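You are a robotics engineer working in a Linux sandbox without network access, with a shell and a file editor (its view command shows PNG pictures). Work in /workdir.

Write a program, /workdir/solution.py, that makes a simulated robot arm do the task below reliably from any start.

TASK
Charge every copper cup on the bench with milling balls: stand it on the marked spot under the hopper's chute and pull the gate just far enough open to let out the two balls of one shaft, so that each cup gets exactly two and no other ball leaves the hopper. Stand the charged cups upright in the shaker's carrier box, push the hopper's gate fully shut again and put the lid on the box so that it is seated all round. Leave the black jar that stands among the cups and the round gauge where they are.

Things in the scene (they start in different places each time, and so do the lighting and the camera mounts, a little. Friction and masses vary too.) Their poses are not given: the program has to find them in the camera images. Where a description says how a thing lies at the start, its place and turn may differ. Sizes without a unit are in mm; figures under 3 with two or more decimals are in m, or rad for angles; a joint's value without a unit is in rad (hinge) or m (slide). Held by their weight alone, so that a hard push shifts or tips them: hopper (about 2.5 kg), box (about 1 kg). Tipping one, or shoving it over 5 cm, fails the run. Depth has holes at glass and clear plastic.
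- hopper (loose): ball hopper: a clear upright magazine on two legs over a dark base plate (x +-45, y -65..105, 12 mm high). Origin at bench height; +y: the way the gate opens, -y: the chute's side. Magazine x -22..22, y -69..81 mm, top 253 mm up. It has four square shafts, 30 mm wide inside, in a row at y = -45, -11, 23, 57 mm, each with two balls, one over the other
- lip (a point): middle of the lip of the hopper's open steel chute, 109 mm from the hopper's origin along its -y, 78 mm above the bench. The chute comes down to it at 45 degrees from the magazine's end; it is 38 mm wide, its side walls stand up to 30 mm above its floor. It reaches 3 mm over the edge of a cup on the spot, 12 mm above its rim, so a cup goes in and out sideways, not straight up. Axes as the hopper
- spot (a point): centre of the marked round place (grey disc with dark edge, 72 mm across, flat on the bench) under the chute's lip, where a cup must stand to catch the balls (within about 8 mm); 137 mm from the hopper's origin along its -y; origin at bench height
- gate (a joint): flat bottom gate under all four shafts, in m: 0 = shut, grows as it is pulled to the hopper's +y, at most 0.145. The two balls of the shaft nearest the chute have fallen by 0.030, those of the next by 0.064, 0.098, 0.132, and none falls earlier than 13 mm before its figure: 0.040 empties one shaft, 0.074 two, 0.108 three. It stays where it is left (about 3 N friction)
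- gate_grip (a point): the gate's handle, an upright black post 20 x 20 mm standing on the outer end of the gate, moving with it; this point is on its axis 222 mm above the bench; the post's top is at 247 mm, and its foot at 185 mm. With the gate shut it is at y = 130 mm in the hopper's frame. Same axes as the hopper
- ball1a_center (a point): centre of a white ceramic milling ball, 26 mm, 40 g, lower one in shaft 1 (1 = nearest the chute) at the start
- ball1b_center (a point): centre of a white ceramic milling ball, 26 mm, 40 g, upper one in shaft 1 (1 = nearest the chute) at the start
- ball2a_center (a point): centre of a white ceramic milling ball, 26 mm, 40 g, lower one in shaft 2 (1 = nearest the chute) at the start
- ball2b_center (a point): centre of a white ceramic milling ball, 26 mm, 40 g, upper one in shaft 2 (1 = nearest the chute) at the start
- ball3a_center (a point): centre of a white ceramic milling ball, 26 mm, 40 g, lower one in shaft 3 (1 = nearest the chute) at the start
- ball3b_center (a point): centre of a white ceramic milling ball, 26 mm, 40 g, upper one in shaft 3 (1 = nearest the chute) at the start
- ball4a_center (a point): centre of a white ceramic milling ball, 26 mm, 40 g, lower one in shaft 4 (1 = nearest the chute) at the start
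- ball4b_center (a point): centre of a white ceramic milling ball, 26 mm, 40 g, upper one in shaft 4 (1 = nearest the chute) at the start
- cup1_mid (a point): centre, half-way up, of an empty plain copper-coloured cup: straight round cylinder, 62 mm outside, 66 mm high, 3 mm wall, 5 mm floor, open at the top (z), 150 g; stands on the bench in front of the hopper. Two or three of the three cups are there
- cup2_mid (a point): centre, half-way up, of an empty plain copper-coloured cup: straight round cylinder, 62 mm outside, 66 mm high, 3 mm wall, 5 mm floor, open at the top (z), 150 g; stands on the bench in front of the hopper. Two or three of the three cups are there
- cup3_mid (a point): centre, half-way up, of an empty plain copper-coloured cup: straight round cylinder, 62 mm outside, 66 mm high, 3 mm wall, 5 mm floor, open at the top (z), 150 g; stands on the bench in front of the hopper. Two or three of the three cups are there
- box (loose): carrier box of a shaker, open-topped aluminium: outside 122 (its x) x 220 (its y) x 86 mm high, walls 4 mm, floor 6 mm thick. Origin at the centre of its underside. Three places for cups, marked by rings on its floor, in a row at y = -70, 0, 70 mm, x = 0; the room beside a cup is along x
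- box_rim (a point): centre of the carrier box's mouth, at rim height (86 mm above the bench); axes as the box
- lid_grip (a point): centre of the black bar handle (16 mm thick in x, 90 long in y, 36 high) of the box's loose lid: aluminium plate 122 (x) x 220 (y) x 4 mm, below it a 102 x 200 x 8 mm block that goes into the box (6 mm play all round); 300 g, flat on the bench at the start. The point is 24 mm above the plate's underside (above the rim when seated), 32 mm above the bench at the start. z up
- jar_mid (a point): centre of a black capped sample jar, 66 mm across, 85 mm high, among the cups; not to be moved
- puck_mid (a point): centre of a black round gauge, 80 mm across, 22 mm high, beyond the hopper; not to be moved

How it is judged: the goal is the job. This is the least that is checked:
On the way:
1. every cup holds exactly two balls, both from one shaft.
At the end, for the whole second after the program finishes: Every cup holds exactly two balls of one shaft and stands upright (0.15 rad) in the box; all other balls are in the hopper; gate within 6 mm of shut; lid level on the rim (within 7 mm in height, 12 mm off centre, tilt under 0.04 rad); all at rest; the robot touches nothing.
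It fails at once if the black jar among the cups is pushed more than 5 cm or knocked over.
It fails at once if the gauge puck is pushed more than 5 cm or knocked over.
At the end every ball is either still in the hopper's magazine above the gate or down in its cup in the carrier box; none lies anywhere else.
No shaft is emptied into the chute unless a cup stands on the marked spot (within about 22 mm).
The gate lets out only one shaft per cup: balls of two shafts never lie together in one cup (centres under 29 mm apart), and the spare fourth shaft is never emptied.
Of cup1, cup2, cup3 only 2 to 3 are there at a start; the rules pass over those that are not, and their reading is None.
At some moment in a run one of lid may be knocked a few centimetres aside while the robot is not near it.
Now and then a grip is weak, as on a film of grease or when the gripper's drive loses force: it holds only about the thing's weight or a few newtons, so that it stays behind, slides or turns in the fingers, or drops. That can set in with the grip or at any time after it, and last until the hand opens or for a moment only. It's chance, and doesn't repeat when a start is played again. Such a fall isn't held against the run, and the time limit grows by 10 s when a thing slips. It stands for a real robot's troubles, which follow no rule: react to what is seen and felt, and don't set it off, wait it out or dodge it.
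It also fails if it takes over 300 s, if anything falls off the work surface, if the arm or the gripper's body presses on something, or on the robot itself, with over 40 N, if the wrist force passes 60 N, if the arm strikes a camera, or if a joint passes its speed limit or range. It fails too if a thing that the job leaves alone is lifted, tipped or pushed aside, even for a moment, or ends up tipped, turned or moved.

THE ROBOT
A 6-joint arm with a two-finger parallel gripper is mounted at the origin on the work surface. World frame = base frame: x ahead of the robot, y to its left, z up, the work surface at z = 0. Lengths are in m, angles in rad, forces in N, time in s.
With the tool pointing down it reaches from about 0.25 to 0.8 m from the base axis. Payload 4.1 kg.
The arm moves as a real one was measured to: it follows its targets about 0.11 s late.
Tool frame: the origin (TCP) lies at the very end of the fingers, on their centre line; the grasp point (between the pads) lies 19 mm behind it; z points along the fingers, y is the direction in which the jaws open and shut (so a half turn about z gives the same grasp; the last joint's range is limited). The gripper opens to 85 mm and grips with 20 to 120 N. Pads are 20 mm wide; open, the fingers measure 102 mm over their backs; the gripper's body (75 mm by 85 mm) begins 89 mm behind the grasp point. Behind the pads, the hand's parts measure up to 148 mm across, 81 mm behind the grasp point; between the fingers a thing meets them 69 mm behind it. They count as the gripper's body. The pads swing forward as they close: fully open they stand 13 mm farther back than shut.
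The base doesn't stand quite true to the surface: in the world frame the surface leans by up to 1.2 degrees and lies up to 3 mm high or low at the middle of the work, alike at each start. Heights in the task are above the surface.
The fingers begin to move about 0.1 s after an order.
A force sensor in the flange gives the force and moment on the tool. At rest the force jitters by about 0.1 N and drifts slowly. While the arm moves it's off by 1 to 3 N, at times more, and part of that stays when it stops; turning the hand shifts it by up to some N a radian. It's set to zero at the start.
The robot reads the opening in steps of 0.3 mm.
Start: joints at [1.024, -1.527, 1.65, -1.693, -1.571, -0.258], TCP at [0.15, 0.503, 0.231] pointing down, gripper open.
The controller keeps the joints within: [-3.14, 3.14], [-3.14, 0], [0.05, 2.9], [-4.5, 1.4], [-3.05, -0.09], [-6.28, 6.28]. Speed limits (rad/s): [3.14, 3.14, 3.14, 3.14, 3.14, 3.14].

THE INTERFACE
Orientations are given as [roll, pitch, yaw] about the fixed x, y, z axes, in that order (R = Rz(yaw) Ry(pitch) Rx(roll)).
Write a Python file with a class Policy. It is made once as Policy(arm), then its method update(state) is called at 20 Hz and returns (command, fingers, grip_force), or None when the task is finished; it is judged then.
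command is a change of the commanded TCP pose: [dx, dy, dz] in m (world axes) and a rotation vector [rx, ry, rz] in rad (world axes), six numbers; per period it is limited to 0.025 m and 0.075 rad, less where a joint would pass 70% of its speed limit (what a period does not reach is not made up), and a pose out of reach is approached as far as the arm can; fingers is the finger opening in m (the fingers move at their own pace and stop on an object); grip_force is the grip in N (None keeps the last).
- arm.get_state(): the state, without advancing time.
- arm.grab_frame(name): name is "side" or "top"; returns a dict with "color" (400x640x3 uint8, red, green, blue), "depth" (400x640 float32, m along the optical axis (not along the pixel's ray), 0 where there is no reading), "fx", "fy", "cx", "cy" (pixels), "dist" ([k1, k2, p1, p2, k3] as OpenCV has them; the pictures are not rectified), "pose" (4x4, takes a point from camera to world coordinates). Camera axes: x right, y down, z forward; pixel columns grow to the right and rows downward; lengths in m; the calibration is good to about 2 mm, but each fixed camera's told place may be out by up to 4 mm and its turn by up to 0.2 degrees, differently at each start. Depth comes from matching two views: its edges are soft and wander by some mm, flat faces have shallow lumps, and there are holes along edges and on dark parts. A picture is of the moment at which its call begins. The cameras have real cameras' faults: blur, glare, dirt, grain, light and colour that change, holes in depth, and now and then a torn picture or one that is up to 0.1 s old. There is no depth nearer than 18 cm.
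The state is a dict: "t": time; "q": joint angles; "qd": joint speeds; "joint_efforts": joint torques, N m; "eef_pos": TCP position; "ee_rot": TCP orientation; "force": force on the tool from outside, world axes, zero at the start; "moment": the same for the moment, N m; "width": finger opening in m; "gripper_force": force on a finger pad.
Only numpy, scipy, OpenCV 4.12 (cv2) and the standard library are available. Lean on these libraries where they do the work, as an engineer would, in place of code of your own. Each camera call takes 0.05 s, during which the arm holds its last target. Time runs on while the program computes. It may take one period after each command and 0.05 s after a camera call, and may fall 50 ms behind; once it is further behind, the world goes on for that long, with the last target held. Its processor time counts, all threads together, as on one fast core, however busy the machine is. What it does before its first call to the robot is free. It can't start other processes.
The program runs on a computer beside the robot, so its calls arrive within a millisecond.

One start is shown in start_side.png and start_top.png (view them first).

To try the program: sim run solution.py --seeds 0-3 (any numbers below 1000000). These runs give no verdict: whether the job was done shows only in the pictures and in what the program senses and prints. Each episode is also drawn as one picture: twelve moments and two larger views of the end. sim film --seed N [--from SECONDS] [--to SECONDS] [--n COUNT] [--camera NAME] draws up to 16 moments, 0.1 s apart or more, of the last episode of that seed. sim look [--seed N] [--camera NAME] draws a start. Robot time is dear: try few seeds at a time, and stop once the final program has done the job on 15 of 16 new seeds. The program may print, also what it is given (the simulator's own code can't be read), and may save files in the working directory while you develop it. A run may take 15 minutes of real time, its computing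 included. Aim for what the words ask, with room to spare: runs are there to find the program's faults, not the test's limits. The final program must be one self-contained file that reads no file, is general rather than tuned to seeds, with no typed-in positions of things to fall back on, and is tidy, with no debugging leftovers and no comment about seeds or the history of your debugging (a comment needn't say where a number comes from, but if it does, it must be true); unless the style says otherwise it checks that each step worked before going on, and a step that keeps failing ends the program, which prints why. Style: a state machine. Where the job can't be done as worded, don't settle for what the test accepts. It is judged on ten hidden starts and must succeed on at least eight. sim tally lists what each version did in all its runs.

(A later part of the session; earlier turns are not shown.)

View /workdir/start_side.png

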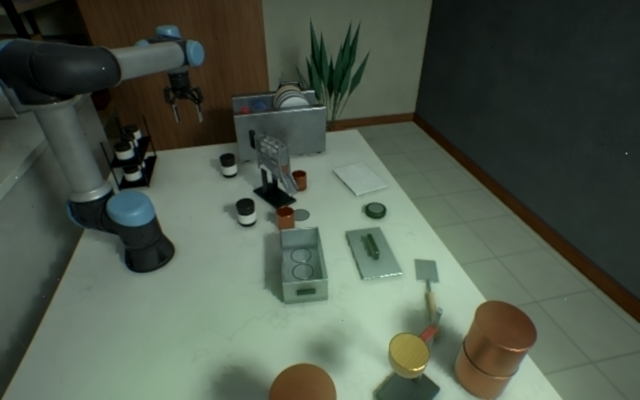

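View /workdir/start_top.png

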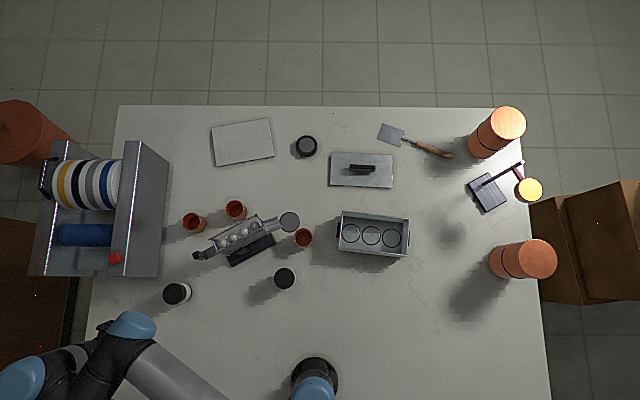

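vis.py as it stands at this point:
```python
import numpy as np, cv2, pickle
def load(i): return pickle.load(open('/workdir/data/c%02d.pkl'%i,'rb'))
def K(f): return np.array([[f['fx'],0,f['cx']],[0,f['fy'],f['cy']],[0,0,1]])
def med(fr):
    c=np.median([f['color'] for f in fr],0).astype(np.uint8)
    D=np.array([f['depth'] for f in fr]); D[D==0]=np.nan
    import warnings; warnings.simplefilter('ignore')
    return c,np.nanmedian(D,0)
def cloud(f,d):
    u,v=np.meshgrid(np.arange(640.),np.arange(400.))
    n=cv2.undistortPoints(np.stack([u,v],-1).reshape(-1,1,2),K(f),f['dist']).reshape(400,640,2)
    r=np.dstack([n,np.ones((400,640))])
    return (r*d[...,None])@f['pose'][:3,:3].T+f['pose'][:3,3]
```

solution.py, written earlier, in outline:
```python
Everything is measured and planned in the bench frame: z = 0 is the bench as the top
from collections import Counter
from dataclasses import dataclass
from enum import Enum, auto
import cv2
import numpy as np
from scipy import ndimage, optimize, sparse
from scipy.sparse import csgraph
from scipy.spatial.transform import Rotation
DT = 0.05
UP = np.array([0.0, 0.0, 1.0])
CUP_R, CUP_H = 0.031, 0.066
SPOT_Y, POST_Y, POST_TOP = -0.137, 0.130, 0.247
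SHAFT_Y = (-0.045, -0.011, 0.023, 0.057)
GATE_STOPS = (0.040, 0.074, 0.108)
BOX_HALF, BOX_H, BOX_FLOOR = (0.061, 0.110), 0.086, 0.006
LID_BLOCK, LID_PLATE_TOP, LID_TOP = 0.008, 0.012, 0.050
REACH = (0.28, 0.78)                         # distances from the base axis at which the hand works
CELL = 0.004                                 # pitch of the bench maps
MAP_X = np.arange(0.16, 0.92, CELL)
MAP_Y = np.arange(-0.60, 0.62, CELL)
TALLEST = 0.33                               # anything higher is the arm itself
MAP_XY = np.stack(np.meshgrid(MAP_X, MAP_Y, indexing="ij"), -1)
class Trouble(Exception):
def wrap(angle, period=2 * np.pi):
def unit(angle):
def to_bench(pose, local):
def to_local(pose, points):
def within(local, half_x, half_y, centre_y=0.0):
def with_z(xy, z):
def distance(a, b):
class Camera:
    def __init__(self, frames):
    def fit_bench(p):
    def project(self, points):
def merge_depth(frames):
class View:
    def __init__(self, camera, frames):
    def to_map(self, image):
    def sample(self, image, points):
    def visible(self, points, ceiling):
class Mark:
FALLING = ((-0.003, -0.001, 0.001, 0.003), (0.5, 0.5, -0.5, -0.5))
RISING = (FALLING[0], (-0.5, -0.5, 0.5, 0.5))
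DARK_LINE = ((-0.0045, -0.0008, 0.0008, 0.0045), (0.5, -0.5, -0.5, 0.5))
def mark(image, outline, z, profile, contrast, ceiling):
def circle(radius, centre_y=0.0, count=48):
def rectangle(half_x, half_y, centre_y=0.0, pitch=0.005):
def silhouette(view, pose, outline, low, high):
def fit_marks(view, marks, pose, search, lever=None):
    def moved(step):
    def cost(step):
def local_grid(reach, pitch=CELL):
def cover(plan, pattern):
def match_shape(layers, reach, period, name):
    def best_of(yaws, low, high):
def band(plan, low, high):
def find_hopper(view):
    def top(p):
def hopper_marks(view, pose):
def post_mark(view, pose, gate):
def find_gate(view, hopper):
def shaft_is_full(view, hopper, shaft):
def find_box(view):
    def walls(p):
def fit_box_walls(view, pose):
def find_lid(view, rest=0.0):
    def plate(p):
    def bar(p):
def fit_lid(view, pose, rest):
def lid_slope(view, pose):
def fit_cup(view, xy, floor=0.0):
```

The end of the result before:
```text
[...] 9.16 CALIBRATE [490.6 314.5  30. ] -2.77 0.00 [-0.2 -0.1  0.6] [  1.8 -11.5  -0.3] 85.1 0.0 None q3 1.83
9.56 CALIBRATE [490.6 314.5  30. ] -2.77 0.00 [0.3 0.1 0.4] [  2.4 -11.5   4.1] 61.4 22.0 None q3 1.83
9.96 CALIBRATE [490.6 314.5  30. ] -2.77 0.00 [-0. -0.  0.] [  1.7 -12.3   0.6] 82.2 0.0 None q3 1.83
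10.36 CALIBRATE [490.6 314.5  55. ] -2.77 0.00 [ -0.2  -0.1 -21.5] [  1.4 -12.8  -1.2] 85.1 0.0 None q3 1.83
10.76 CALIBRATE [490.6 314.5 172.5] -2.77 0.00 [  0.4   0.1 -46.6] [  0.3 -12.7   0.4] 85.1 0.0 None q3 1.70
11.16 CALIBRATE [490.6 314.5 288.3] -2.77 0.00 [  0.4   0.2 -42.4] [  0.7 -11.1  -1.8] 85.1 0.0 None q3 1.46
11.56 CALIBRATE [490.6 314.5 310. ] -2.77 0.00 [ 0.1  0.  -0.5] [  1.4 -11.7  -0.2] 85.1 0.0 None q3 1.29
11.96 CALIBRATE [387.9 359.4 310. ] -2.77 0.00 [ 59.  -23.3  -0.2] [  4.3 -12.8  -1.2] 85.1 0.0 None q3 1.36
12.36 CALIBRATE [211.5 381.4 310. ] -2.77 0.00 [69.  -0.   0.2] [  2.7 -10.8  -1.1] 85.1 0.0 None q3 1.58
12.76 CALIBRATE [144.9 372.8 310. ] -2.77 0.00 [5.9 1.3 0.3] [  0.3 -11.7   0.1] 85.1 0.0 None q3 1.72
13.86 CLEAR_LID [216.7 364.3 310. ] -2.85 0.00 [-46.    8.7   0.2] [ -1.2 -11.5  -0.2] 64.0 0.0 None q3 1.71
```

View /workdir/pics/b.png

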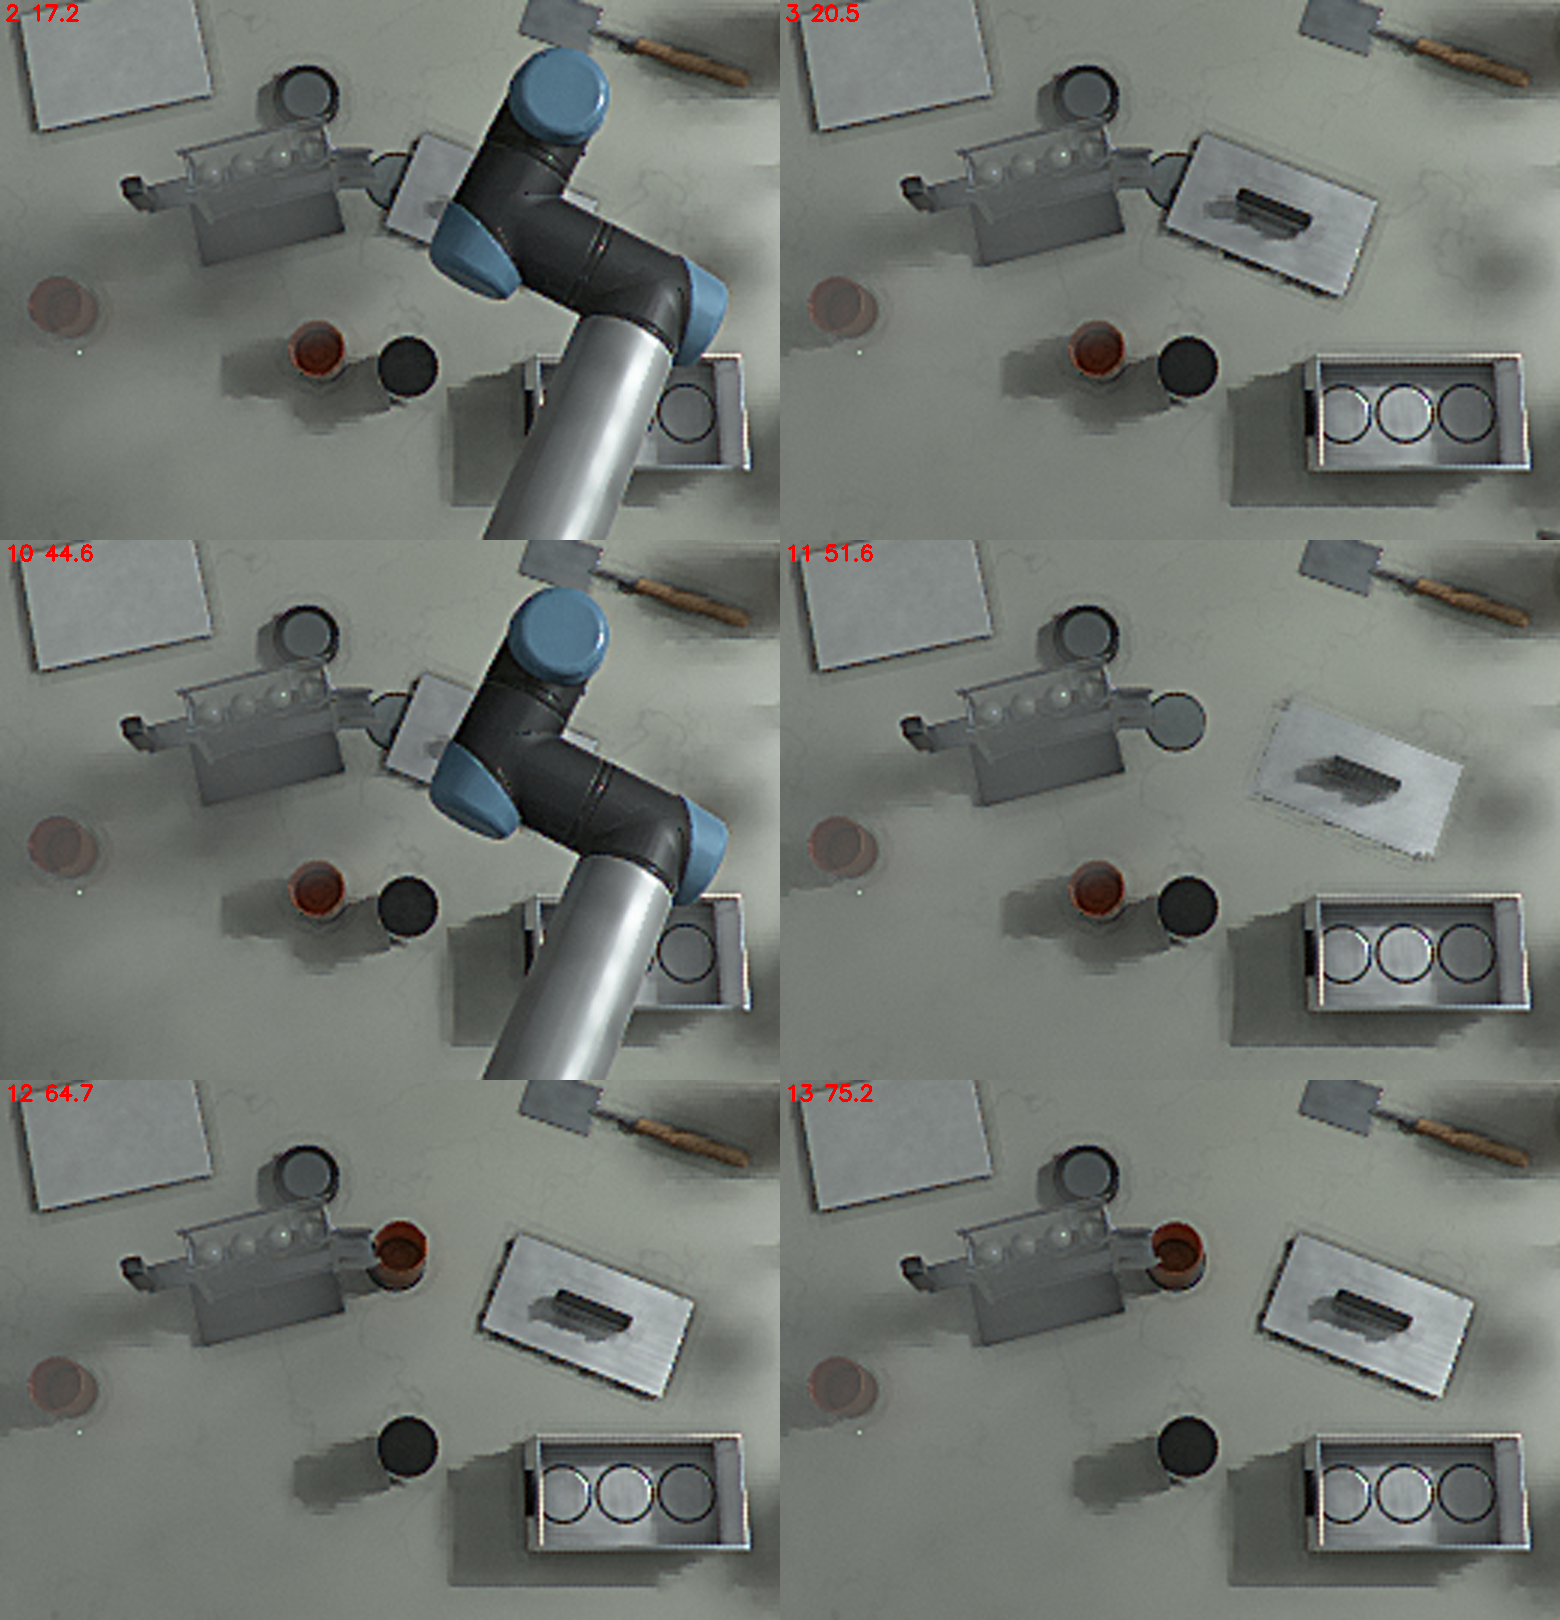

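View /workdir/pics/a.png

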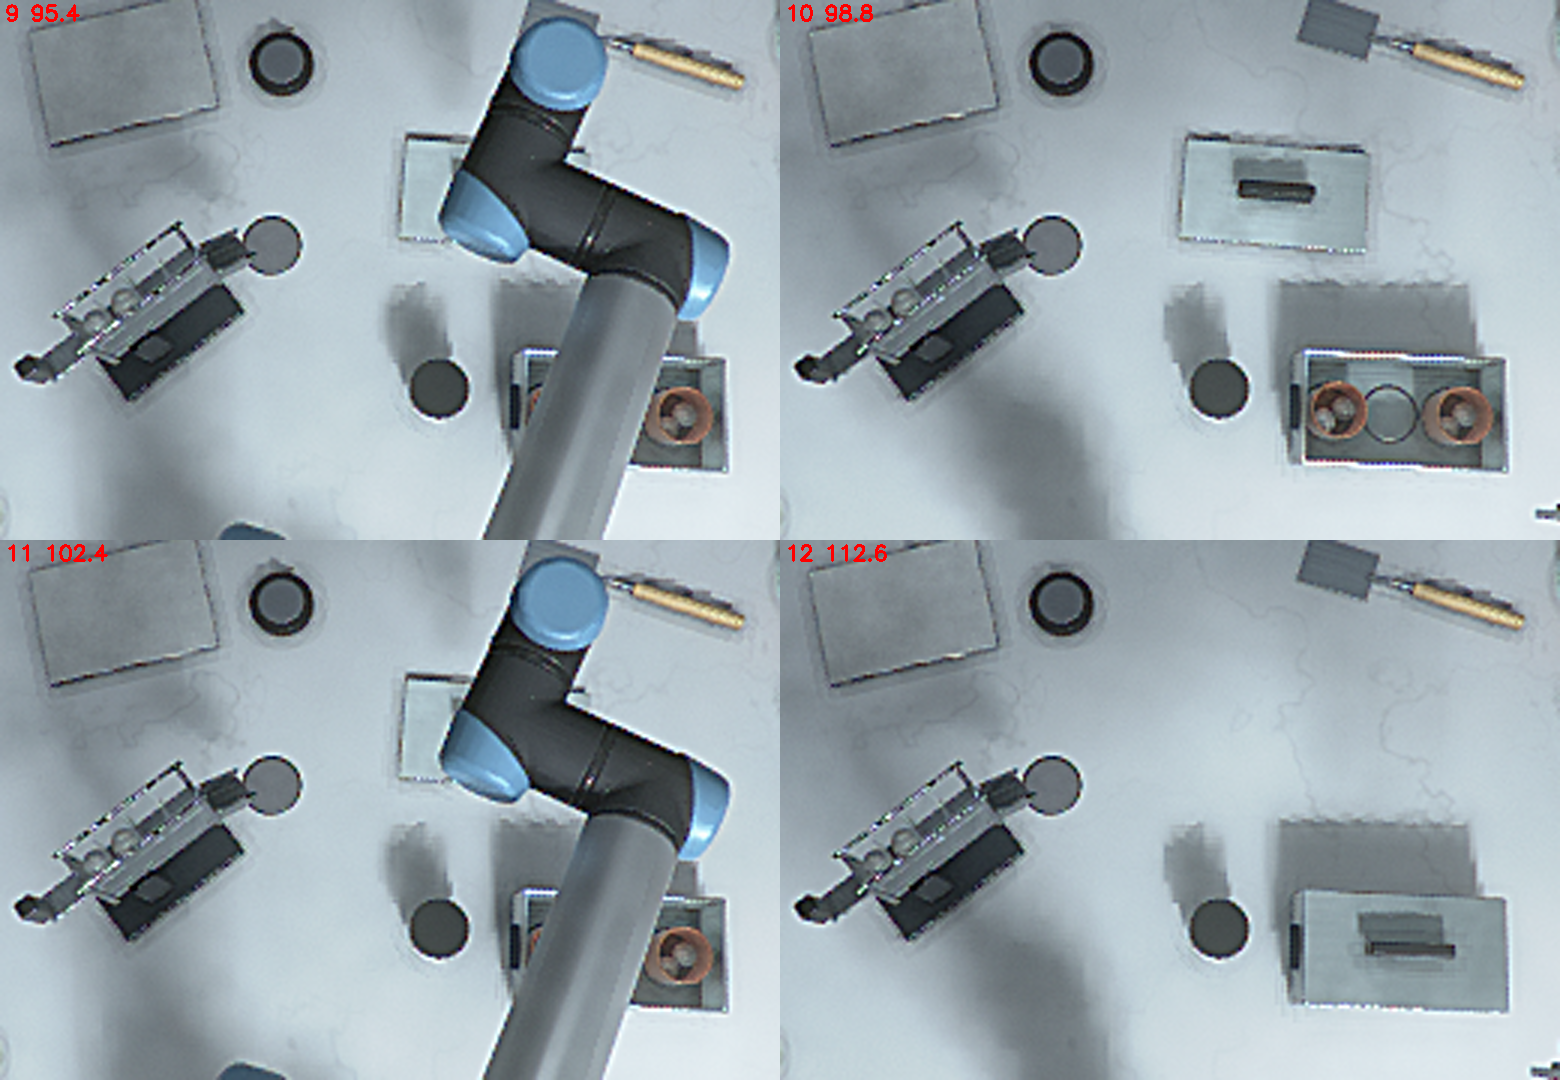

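```bash
cd /workdir; cat > hold.py <<'E'
import pickle,sys,glob,numpy as np,itertools
for f in sorted(glob.glob('runs/*.pkl'))[-int(sys.argv[1]):]:
    L=pickle.load(open(f,'rb'))['log']; print(f)
    for k,g in itertools.groupby(L,key=lambda l:l[8]):
        g=list(g)
        if k:
            w=np.array([l[6] for l in g])*1e3; F=np.array([l[7] for l in g]); z=np.array([l[2][2] for l in g])
            print('  ',g[0][1],k,'%.1f-%.1f'%(g[0][0],g[-1][0]),'w %.1f [%.1f %.1f]'%(w[0],w.min(),w.max()),'F [%.1f %.1f]'%(F.min(),F.max()),'high %.1fs'%((z>.065).sum()*.05))
E
python3 hold.py 3
cat > ov.py <<'E'
from solution import *
from vis import med
import glob,pickle,sys
ims=[]
for r in sorted(glob.glob('runs/*.pkl'))[-3:]:
    sc=None
    for f in sorted(glob.glob(r[:-4]+'_*.fr')):
        st,cur,fr=pickle.load(open(f,'rb'))
        if sc is None: cam=Camera(fr); sc=Scene(View(cam,fr)); continue
        if cur!='LOOK': continue
        v=View(cam,fr); sc.refresh(v)
        for c in sc.cups:
            if distance(c.xy,sc.spot)<.006 and not c.charged:
                im=cv2.resize(med(fr)[0][...,::-1],None,fx=10,fy=10,interpolation=cv2.INTER_CUBIC); im=((im/255)**.7*255).astype(np.uint8)
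                for pts,col in ((with_z(circle(.031)[0]+c.xy,.066),(0,255,255)),(with_z(circle(.031)[0]+c.xy,0),(0,255,0)),(with_z(circle(.034)[0]+sc.spot,0),(255,0,0))):
                    for u in cam.project(pts): cv2.circle(im,tuple(np.rint((u+.5)*10-.5).astype(int).tolist()),1,col,-1)
                u=(cam.project(with_z(c.xy,.03))*10).astype(int); ims.append(im[u[1]-200:u[1]+200,u[0]-200:u[0]+200])
while len(ims)%4: ims.append(ims[0]*0)
cv2.imwrite('pics/a.png',np.vstack([np.hstack(ims[j:j+4]) for j in range(0,len(ims),4)]))
E
python3 ov.py
```

View /workdir/pics/a.png

```text
runs/r1799225164618822889.pkl
   STAND_CUP cup 17.6-22.1 w 61.9 [61.9 61.9] F [20.5 22.9] high 0.0s
   PACK_CUP cup 41.1-47.0 w 61.9 [61.9 61.9] F [22.4 23.6] high 2.9s
   STAND_CUP cup 54.8-59.8 w 60.4 [60.4 60.4] F [21.0 22.8] high 0.0s
   PACK_CUP cup 78.5-84.8 w 61.4 [61.4 61.4] F [22.4 23.1] high 3.7s
   STAND_CUP cup 92.8-99.4 w 61.4 [61.2 61.4] F [21.1 23.0] high 1.0s
   PACK_CUP cup 118.0-123.7 w 61.7 [61.7 61.7] F [22.5 23.5] high 3.4s
runs/r1799225410474618522.pkl
   STAND_CUP cup 19.3-21.3 w 61.9 [61.7 61.9] F [20.7 23.2] high 0.0s
   PACK_CUP cup 37.4-44.5 w 61.7 [61.7 61.7] F [21.4 23.3] high 3.5s
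   STAND_CUP cup 51.8-55.3 w 60.7 [60.7 60.7] F [21.0 23.0] high 0.0s
   PACK_CUP cup 71.2-78.9 w 61.7 [61.4 61.7] F [21.4 23.2] high 2.8s
   CLOSE_BOX lid 104.2-110.0 w 14.4 [14.4 14.4] F [22.8 24.0] high 4.4s
runs/r1799225410491998698.pkl
   CLEAR_LID lid 46.3-48.3 w 14.6 [14.6 14.6] F [22.6 23.5] high 0.0s
   STAND_CUP cup 56.2-60.7 w 59.9 [59.9 60.4] F [2.6 13.1] high 0.0s
   STAND_CUP cup 69.7-71.2 w 59.4 [59.4 59.4] F [24.7 25.7] high 0.0s
   PACK_CUP cup 88.5-94.1 w 59.4 [59.4 59.4] F [26.6 29.2] high 2.8s
   STAND_CUP cup 102.3-108.4 w 61.9 [61.9 61.9] F [21.6 23.0] high 0.0s
   PACK_CUP cup 125.4-132.2 w 61.9 [61.9 61.9] F [22.2 23.4] high 3.5s
   CLOSE_BOX lid 150.9-156.2 w 14.6 [14.6 14.6] F [22.6 23.6] high 4.5s
```

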